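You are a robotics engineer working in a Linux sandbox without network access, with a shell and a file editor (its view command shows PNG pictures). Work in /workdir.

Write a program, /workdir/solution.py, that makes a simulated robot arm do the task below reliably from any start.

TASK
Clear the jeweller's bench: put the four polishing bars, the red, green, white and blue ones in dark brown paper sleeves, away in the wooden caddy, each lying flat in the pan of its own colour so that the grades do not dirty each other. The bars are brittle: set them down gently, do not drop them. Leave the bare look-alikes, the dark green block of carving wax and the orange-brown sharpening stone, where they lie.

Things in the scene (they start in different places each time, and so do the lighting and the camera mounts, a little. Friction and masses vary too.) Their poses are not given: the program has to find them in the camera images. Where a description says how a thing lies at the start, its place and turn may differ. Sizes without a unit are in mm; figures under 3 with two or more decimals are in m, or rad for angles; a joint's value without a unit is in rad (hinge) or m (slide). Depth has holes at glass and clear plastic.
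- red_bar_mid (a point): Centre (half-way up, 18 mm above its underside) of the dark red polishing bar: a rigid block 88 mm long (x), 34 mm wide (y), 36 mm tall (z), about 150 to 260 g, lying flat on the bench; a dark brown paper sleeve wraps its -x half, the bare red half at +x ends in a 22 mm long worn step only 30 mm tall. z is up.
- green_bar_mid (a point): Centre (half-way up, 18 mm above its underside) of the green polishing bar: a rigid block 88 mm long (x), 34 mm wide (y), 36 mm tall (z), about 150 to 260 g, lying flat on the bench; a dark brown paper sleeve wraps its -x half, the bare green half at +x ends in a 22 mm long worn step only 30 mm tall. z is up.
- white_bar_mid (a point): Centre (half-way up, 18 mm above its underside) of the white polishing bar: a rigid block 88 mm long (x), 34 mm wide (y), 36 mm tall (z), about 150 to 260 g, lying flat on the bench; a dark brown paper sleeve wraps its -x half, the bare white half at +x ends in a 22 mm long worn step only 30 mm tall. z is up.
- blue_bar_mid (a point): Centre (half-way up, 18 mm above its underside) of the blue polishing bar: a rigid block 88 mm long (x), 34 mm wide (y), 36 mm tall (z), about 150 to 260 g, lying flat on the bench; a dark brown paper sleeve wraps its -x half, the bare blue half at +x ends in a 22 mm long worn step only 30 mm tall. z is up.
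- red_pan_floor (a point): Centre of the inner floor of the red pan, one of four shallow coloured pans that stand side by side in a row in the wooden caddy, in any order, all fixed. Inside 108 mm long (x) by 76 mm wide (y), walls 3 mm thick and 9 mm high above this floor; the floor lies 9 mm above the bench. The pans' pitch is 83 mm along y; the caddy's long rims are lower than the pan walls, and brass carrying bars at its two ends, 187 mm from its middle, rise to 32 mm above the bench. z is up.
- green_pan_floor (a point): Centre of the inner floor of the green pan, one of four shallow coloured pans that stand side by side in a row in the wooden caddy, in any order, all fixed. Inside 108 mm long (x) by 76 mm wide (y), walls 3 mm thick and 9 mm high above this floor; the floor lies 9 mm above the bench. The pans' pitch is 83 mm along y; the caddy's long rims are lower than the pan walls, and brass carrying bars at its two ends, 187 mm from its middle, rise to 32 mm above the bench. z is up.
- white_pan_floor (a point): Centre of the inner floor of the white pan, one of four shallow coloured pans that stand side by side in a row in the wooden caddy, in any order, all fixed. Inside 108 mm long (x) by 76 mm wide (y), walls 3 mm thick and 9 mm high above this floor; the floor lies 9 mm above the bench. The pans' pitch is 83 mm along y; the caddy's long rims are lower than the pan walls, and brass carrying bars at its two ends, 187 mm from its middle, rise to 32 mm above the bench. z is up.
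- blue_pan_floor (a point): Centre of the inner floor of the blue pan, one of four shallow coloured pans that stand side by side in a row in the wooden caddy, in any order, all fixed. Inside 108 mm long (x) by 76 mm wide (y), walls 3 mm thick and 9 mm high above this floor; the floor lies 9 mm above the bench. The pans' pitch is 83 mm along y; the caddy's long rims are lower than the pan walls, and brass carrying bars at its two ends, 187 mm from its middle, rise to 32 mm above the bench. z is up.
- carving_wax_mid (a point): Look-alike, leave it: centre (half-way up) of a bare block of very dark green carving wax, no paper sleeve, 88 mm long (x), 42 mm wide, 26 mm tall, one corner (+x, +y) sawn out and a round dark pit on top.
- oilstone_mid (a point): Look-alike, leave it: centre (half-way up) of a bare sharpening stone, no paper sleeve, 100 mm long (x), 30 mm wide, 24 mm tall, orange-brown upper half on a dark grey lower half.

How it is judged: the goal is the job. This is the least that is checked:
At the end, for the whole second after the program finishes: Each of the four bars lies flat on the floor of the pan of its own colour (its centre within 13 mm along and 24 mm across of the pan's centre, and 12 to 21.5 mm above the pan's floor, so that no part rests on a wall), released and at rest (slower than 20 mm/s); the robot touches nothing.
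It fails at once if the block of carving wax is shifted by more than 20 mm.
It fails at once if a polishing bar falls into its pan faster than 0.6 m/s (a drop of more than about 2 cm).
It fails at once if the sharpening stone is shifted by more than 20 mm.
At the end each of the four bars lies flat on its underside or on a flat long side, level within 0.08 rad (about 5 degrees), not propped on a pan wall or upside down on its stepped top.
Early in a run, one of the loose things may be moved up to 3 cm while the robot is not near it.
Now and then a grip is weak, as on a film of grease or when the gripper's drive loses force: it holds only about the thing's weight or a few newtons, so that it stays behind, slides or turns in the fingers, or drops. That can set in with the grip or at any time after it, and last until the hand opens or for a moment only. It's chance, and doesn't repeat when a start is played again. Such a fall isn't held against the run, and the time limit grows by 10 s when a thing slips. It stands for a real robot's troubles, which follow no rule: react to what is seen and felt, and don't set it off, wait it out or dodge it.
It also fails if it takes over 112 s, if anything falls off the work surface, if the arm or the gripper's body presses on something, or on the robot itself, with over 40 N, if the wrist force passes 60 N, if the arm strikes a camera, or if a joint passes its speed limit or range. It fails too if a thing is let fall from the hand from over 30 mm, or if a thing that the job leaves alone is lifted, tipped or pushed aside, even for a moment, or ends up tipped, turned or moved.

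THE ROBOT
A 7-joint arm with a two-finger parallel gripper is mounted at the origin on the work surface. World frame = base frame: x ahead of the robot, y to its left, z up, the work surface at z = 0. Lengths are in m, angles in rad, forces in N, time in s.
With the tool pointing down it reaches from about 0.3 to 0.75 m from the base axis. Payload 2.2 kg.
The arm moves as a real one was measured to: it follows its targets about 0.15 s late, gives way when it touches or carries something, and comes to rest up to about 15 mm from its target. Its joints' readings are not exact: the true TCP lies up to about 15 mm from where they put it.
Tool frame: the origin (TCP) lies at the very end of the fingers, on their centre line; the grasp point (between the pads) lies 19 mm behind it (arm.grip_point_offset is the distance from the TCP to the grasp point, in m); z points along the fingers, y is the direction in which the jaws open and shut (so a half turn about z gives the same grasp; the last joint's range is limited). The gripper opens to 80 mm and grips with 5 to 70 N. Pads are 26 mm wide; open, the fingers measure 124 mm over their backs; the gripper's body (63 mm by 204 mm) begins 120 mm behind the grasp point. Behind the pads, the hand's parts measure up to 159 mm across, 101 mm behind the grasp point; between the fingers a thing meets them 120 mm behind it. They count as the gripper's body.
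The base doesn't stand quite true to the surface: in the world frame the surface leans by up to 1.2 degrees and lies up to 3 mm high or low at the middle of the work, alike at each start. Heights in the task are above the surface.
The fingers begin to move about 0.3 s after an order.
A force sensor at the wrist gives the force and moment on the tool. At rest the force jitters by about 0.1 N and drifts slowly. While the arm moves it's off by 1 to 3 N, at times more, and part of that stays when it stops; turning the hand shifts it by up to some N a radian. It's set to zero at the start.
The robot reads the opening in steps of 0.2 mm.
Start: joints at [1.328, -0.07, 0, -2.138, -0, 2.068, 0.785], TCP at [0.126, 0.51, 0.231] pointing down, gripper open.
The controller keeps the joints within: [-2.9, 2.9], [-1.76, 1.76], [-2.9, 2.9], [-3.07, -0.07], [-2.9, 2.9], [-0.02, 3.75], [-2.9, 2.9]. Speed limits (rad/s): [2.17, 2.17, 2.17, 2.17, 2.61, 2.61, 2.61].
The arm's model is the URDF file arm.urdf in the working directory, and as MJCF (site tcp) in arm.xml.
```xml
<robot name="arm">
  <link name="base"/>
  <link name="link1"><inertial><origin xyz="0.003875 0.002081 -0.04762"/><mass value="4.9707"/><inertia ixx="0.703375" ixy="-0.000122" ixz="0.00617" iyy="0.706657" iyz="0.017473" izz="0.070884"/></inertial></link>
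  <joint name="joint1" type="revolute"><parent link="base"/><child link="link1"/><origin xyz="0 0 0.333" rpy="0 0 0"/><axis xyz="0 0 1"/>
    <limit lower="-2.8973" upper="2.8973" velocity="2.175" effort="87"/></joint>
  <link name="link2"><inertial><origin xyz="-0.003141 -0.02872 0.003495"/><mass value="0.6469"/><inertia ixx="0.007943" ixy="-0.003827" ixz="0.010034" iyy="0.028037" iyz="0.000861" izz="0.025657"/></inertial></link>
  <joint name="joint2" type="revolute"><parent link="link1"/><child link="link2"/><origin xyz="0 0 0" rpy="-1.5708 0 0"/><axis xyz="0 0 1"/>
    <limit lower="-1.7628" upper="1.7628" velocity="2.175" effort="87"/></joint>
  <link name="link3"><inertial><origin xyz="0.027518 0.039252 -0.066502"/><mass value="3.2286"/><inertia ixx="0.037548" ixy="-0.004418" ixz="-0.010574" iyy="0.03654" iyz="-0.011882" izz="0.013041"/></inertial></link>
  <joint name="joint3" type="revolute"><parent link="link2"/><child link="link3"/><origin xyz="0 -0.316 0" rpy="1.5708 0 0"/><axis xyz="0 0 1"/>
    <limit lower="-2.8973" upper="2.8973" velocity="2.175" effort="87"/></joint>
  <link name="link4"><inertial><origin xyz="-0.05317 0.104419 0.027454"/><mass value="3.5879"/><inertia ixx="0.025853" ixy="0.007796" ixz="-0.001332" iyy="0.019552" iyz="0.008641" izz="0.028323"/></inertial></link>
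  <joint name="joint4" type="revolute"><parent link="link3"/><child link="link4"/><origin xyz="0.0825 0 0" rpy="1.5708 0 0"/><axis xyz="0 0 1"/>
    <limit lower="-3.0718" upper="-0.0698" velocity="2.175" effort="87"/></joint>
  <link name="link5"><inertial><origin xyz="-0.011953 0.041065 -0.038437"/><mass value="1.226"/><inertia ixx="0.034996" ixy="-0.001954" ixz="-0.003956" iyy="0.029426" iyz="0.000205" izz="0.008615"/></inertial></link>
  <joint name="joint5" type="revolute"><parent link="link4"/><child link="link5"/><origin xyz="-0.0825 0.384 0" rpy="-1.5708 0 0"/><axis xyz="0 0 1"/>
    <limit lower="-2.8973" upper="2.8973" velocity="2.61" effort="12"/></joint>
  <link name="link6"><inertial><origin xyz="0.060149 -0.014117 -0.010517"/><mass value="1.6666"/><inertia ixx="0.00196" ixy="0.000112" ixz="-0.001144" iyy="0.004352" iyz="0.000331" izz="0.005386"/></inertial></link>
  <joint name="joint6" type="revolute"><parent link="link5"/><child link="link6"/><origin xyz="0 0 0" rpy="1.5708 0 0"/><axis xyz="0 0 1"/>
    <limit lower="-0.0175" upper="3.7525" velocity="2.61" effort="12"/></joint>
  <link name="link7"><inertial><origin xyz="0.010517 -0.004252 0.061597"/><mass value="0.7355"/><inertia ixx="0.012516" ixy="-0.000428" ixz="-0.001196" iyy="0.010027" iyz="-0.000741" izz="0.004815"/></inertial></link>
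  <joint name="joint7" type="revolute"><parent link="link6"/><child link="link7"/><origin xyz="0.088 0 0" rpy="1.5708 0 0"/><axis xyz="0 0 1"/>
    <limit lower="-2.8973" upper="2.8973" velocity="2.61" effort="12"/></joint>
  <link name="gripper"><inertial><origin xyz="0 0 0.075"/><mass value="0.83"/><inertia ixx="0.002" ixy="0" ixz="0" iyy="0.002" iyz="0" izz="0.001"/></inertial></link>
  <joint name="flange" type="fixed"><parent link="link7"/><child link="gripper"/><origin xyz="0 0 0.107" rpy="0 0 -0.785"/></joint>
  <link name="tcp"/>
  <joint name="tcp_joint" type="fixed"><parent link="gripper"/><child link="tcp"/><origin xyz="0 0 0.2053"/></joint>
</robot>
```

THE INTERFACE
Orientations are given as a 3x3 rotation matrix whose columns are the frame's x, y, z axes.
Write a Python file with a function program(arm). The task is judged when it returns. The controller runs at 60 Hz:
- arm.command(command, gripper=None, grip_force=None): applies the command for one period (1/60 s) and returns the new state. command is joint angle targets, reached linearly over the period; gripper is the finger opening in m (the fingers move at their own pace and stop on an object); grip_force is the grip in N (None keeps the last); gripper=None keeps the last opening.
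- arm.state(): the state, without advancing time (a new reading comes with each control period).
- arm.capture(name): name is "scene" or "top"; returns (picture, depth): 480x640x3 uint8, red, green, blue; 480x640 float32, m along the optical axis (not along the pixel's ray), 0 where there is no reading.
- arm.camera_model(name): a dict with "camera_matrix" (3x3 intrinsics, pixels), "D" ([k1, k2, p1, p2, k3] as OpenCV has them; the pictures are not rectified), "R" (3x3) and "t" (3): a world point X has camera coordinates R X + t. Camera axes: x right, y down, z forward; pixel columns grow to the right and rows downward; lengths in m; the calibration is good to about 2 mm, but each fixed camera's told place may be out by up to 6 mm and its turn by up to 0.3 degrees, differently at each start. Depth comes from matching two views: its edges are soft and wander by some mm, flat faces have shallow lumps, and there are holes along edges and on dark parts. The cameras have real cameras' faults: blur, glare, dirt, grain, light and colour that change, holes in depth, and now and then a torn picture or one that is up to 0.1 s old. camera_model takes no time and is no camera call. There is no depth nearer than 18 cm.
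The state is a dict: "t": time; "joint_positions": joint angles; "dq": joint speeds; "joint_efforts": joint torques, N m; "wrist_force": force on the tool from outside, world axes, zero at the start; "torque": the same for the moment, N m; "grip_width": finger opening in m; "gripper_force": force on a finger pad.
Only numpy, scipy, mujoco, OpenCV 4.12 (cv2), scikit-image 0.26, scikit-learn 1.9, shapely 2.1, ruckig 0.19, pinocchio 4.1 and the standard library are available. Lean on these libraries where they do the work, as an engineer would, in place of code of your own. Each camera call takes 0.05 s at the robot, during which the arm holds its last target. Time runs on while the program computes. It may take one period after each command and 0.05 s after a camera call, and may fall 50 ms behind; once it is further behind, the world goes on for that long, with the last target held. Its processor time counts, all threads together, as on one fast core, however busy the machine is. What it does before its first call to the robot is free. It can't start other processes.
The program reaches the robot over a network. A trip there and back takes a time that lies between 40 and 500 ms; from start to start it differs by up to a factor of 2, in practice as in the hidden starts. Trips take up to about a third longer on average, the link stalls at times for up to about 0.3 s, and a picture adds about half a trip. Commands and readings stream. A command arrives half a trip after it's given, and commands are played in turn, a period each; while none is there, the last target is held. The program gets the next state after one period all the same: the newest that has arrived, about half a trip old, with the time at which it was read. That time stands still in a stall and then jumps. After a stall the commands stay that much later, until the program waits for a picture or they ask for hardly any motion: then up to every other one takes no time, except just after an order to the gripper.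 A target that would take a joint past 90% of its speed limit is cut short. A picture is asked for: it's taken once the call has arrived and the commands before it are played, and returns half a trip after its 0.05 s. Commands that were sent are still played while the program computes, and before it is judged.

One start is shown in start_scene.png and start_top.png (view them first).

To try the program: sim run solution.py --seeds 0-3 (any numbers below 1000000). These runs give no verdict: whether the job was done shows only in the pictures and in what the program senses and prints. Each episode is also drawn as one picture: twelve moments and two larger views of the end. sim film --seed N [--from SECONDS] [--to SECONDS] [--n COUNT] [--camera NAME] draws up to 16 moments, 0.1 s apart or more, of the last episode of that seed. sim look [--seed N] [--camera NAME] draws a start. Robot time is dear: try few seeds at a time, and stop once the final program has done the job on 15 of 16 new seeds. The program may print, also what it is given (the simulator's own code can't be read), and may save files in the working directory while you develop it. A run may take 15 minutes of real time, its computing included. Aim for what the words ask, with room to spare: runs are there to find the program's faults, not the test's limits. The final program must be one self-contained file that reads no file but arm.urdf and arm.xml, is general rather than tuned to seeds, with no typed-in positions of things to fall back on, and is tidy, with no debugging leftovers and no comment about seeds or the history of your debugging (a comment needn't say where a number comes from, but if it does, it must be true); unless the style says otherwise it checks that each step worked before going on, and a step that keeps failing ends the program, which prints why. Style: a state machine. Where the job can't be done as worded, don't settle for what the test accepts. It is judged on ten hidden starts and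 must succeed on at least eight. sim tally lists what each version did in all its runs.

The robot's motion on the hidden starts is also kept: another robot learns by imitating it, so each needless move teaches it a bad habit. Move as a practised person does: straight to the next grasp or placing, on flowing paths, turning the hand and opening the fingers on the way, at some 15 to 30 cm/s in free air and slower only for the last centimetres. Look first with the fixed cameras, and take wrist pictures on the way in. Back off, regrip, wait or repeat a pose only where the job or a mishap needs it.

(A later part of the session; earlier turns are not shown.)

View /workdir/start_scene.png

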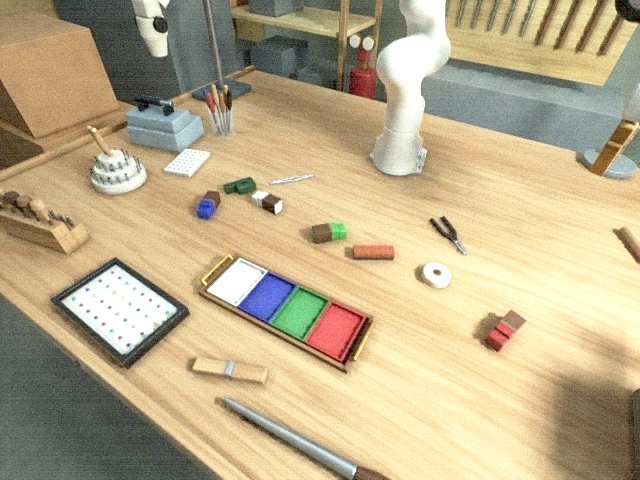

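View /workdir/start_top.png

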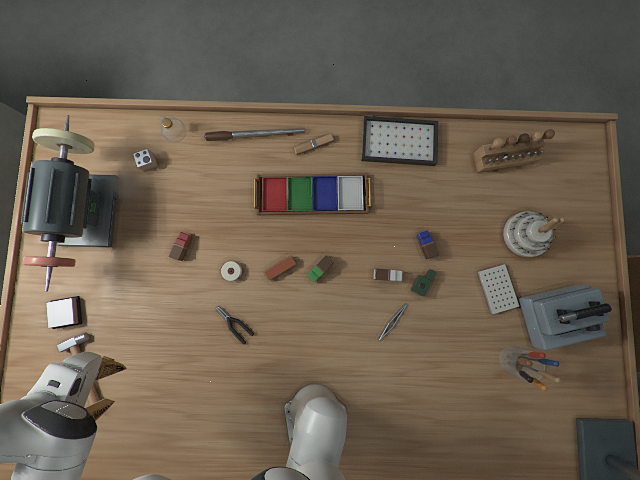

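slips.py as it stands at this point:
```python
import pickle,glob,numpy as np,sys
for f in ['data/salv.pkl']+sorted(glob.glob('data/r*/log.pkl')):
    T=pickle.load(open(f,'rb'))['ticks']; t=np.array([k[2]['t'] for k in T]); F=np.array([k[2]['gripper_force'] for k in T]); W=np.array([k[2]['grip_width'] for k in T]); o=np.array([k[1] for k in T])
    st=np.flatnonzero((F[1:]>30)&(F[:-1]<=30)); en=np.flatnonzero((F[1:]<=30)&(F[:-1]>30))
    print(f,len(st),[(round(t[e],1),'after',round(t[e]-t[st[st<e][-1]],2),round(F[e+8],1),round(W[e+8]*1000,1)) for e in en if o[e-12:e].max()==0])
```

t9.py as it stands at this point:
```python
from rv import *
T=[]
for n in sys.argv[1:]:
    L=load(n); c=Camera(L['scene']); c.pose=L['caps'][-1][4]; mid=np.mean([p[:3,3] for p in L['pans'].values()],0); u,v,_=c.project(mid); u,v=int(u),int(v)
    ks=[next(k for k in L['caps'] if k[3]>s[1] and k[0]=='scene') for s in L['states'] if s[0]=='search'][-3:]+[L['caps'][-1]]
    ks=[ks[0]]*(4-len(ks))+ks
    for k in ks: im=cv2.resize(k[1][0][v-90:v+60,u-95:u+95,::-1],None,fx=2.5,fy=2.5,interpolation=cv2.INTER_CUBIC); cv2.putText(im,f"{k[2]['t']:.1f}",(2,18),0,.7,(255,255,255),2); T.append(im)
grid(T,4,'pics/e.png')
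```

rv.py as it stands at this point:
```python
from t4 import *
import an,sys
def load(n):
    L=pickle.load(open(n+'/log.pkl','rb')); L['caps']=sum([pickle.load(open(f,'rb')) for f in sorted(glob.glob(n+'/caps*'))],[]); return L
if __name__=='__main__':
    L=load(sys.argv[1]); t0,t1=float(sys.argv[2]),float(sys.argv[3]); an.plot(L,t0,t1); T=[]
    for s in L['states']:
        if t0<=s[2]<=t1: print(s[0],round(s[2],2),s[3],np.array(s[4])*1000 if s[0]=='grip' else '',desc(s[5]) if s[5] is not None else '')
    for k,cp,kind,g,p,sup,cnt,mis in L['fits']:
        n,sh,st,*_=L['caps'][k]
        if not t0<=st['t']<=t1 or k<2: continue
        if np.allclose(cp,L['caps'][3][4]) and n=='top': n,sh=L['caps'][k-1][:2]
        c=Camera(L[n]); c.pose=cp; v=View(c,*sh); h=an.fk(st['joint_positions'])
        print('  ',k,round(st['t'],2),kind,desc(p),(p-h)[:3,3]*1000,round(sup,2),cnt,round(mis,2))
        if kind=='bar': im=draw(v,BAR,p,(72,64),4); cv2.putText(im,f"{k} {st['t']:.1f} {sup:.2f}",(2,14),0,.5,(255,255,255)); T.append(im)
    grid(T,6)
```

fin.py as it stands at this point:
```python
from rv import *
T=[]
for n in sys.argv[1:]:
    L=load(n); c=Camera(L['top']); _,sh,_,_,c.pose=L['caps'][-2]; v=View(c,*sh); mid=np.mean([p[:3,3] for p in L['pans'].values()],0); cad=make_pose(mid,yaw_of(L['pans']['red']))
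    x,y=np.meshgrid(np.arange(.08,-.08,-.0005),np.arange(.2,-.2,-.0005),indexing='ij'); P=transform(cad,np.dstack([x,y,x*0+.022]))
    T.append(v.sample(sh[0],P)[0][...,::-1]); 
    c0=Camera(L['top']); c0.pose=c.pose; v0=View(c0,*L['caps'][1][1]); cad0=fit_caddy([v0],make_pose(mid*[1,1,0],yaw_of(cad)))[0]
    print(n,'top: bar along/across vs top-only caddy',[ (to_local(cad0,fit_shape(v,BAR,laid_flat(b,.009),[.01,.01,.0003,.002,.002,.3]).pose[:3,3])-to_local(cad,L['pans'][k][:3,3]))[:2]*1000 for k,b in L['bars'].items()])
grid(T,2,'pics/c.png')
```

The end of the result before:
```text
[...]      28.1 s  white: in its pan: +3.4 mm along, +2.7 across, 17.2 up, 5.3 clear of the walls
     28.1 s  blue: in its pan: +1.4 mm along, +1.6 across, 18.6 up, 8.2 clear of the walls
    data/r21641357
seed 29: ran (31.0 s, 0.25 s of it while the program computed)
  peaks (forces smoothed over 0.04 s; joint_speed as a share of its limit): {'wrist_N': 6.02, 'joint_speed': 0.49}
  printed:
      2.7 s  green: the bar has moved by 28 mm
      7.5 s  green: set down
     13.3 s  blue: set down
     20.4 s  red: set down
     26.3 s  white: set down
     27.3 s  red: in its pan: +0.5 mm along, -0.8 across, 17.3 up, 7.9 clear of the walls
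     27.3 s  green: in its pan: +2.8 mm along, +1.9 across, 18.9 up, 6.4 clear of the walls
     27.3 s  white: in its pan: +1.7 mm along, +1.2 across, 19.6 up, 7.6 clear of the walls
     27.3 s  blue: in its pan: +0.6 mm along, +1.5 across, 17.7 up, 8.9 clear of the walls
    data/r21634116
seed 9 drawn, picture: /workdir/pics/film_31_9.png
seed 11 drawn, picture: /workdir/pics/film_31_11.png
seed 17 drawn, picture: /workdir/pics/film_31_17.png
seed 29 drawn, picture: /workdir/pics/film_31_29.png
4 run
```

```bash
cd /workdir; python slips.py | sed 's/np.float64//g' | tail -6; python t9.py data/r21478346 data/r21459525; python rv.py data/r21478346 34 43; cp pics/a.png pics/d.png;  python rv.py data/r21674950 8 14 | grep -v "^  "; python fin.py data/r214* data/r216*
```

View /workdir/pics/e.png

View /workdir/pics/d.png

View /workdir/pics/b.png

```text
data/r21459525/log.pkl 9 [((7.3), 'after', (2.8), (6.0), (33.7)), ((43.9), 'after', (0.42), (40.0), (31.6))]
data/r21478346/log.pkl 9 [((7.7), 'after', (3.08), (6.0), (33.7)), ((14.1), 'after', (2.6), (5.9), (33.9)), ((16.1), 'after', (1.32), (40.0), (31.6)), ((40.0), 'after', (2.08), (6.0), (35.6))]
data/r21634116/log.pkl 4 []
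data/r21641357/log.pkl 4 []
data/r21643576/log.pkl 4 []
data/r21674950/log.pkl 5 [((10.3), 'after', (0.18), (13.2), (33.0))]
recover 34.4 green  [ 1.1 -0.   5.   0.   0.   0. ]
search 34.52 green  
choose 35.59 green  
approach 35.59 green  
align 36.45 green  
descend 36.56 green  
grip 37.71 green [56.  10.6] 
carry 38.17 green  [ 1.6 -0.   3.9  0.  -6.9  0. ]
aim 39.31 green  [ 1.6 -0.   3.9  0.  -6.9  0. ]
lower 39.42 green  [ 1.6 -0.   3.9  0.  -6.9  0. ]
seat 39.96 green  [ 1.6 -0.   3.9  0.  -6.9  0. ]
release 40.99 green  [ 1.6 -0.   7.2  0.  -0.1  0.1]
choose 41.39 green  
inspect 41.39 green  
inspect 42.34 green  
choose 42.47 green  
approach 42.47 green  
   18 35.59 bar [602.9 116.1  26.7  -4.3  -3.3  -0.4] [ -14.7  -76.  -115.1] 0.85 134 0.17
   18 35.59 bar [592.1  37.9  26.7 -20.4  -0.4   0. ] [ -25.6 -154.2 -115.1] 0.96 134 0.18
   18 35.59 bar [581.6 214.1  31.9 -19.7   0.1  -0.1] [ -36.    22.  -109.9] 0.94 121 0.21
   19 36.56 31 [577.9 216.7  79.3 -19.8   0.2  -0.2] [-8.   3.3  1.7] 0.85 165 0.21
   19 36.56 bar [581.2 213.4  31.2 -18.3   2.7  -0.4] [ -4.7  -0.  -46.5] 0.9 103 0.22
   19 36.56 bar [580.8 213.5  31.2 -18.3   2.6  -0.2] [ -5.2   0.1 -46.5] 0.91 100 0.22
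   19 36.56 bar [552.7 221.5  33.9 -10.9  -6.9  -0.2] [-33.2   8.  -43.8] 0.67 61 0.21
   20 39.42 17 [609.5 194.9  56.3  -7.5   0.2  -0.2] [-8.6  2.9 -1. ] 0.9 163 0.19
   20 39.42 bar [611.2 194.7  60.3  -7.3  -6.8  -0.2] [-6.8  2.8  3. ] 0.71 48 0.24
   21 40.99 bar [625.3 192.8  38.4  -7.2  -0.   -0. ] [ 5.9  0.1 15.4] 0.48 48 0.17
   22 41.21 18 [610.9 195.7  19.5  -7.4   0.1  -0.1] [-8.4  2.9 -3.4] 0.84 164 0.2
   22 41.21 bar [616.4 193.3  27.   -7.5   0.   -0. ] [-3.   0.5  4.1] 0.32 40 0.25
   23 42.34 bar [575.8 -46.9  26.5  -8.1   0.1   0.1] [ -43.6 -239.3  -85.7] 0.97 134 0.15
   23 42.34 bar [623.5 192.3  30.2  -6.4  -6.8  -0.5] [  4.1  -0.1 -82. ] 0.72 69 0.22
   24 42.47 bar [576.  -46.7  26.7  -8.2  -0.1   0.1] [ -43.1 -239.   -85.4] 0.96 134 0.16
   24 42.47 bar [636.5 191.2  31.4  -7.3 -21.3  -1.2] [ 17.4  -1.  -80.7] 0.87 79 0.25
align 8.87 green  
descend 8.98 green  
grip 9.83 green [62. 14.] 
recover 10.6 green  [ 1.2 -0.   6.4  0.  -0.1  0. ]
approach 11.3 green  
align 11.67 green  
descend 11.78 green  
grip 12.43 green [62. 14.] 
carry 12.97 green  [ 0.1  0.6  8.1  0.  -0.1  0. ]
data/r21459525 top: bar along/across vs top-only caddy [array([30.4, 13.6]), array([18. ,  9.5]), array([-6. ,  0.5]), array([4.3, 7.2])]
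data/r21478346 top: bar along/across vs top-only caddy [array([1.1, 3.8]), array([-3.5,  4.2]), array([4.6, 6.7]), array([2.7, 2.8])]
data/r21634116 top: bar along/across vs top-only caddy [array([8.1, 1. ]), array([ 6.6, -0.1]), array([2.2, 1.2]), array([6.1, 0.8])]
data/r21641357 top: bar along/across vs top-only caddy [array([-1.3,  1.5]), array([3.4, 2.1]), array([6.1, 2.3]), array([2. , 2.1])]
data/r21643576 top: bar along/across vs top-only caddy [array([1.2, 2. ]), array([7.6, 3. ]), array([8.4, 3.9]), array([2.5, 1.2])]
data/r21674950 top: bar along/across vs top-only caddy [array([3.7, 1.6]), array([5. , 0.5]), array([7.1, 0.3]), array([7.4, 1.1])]
```

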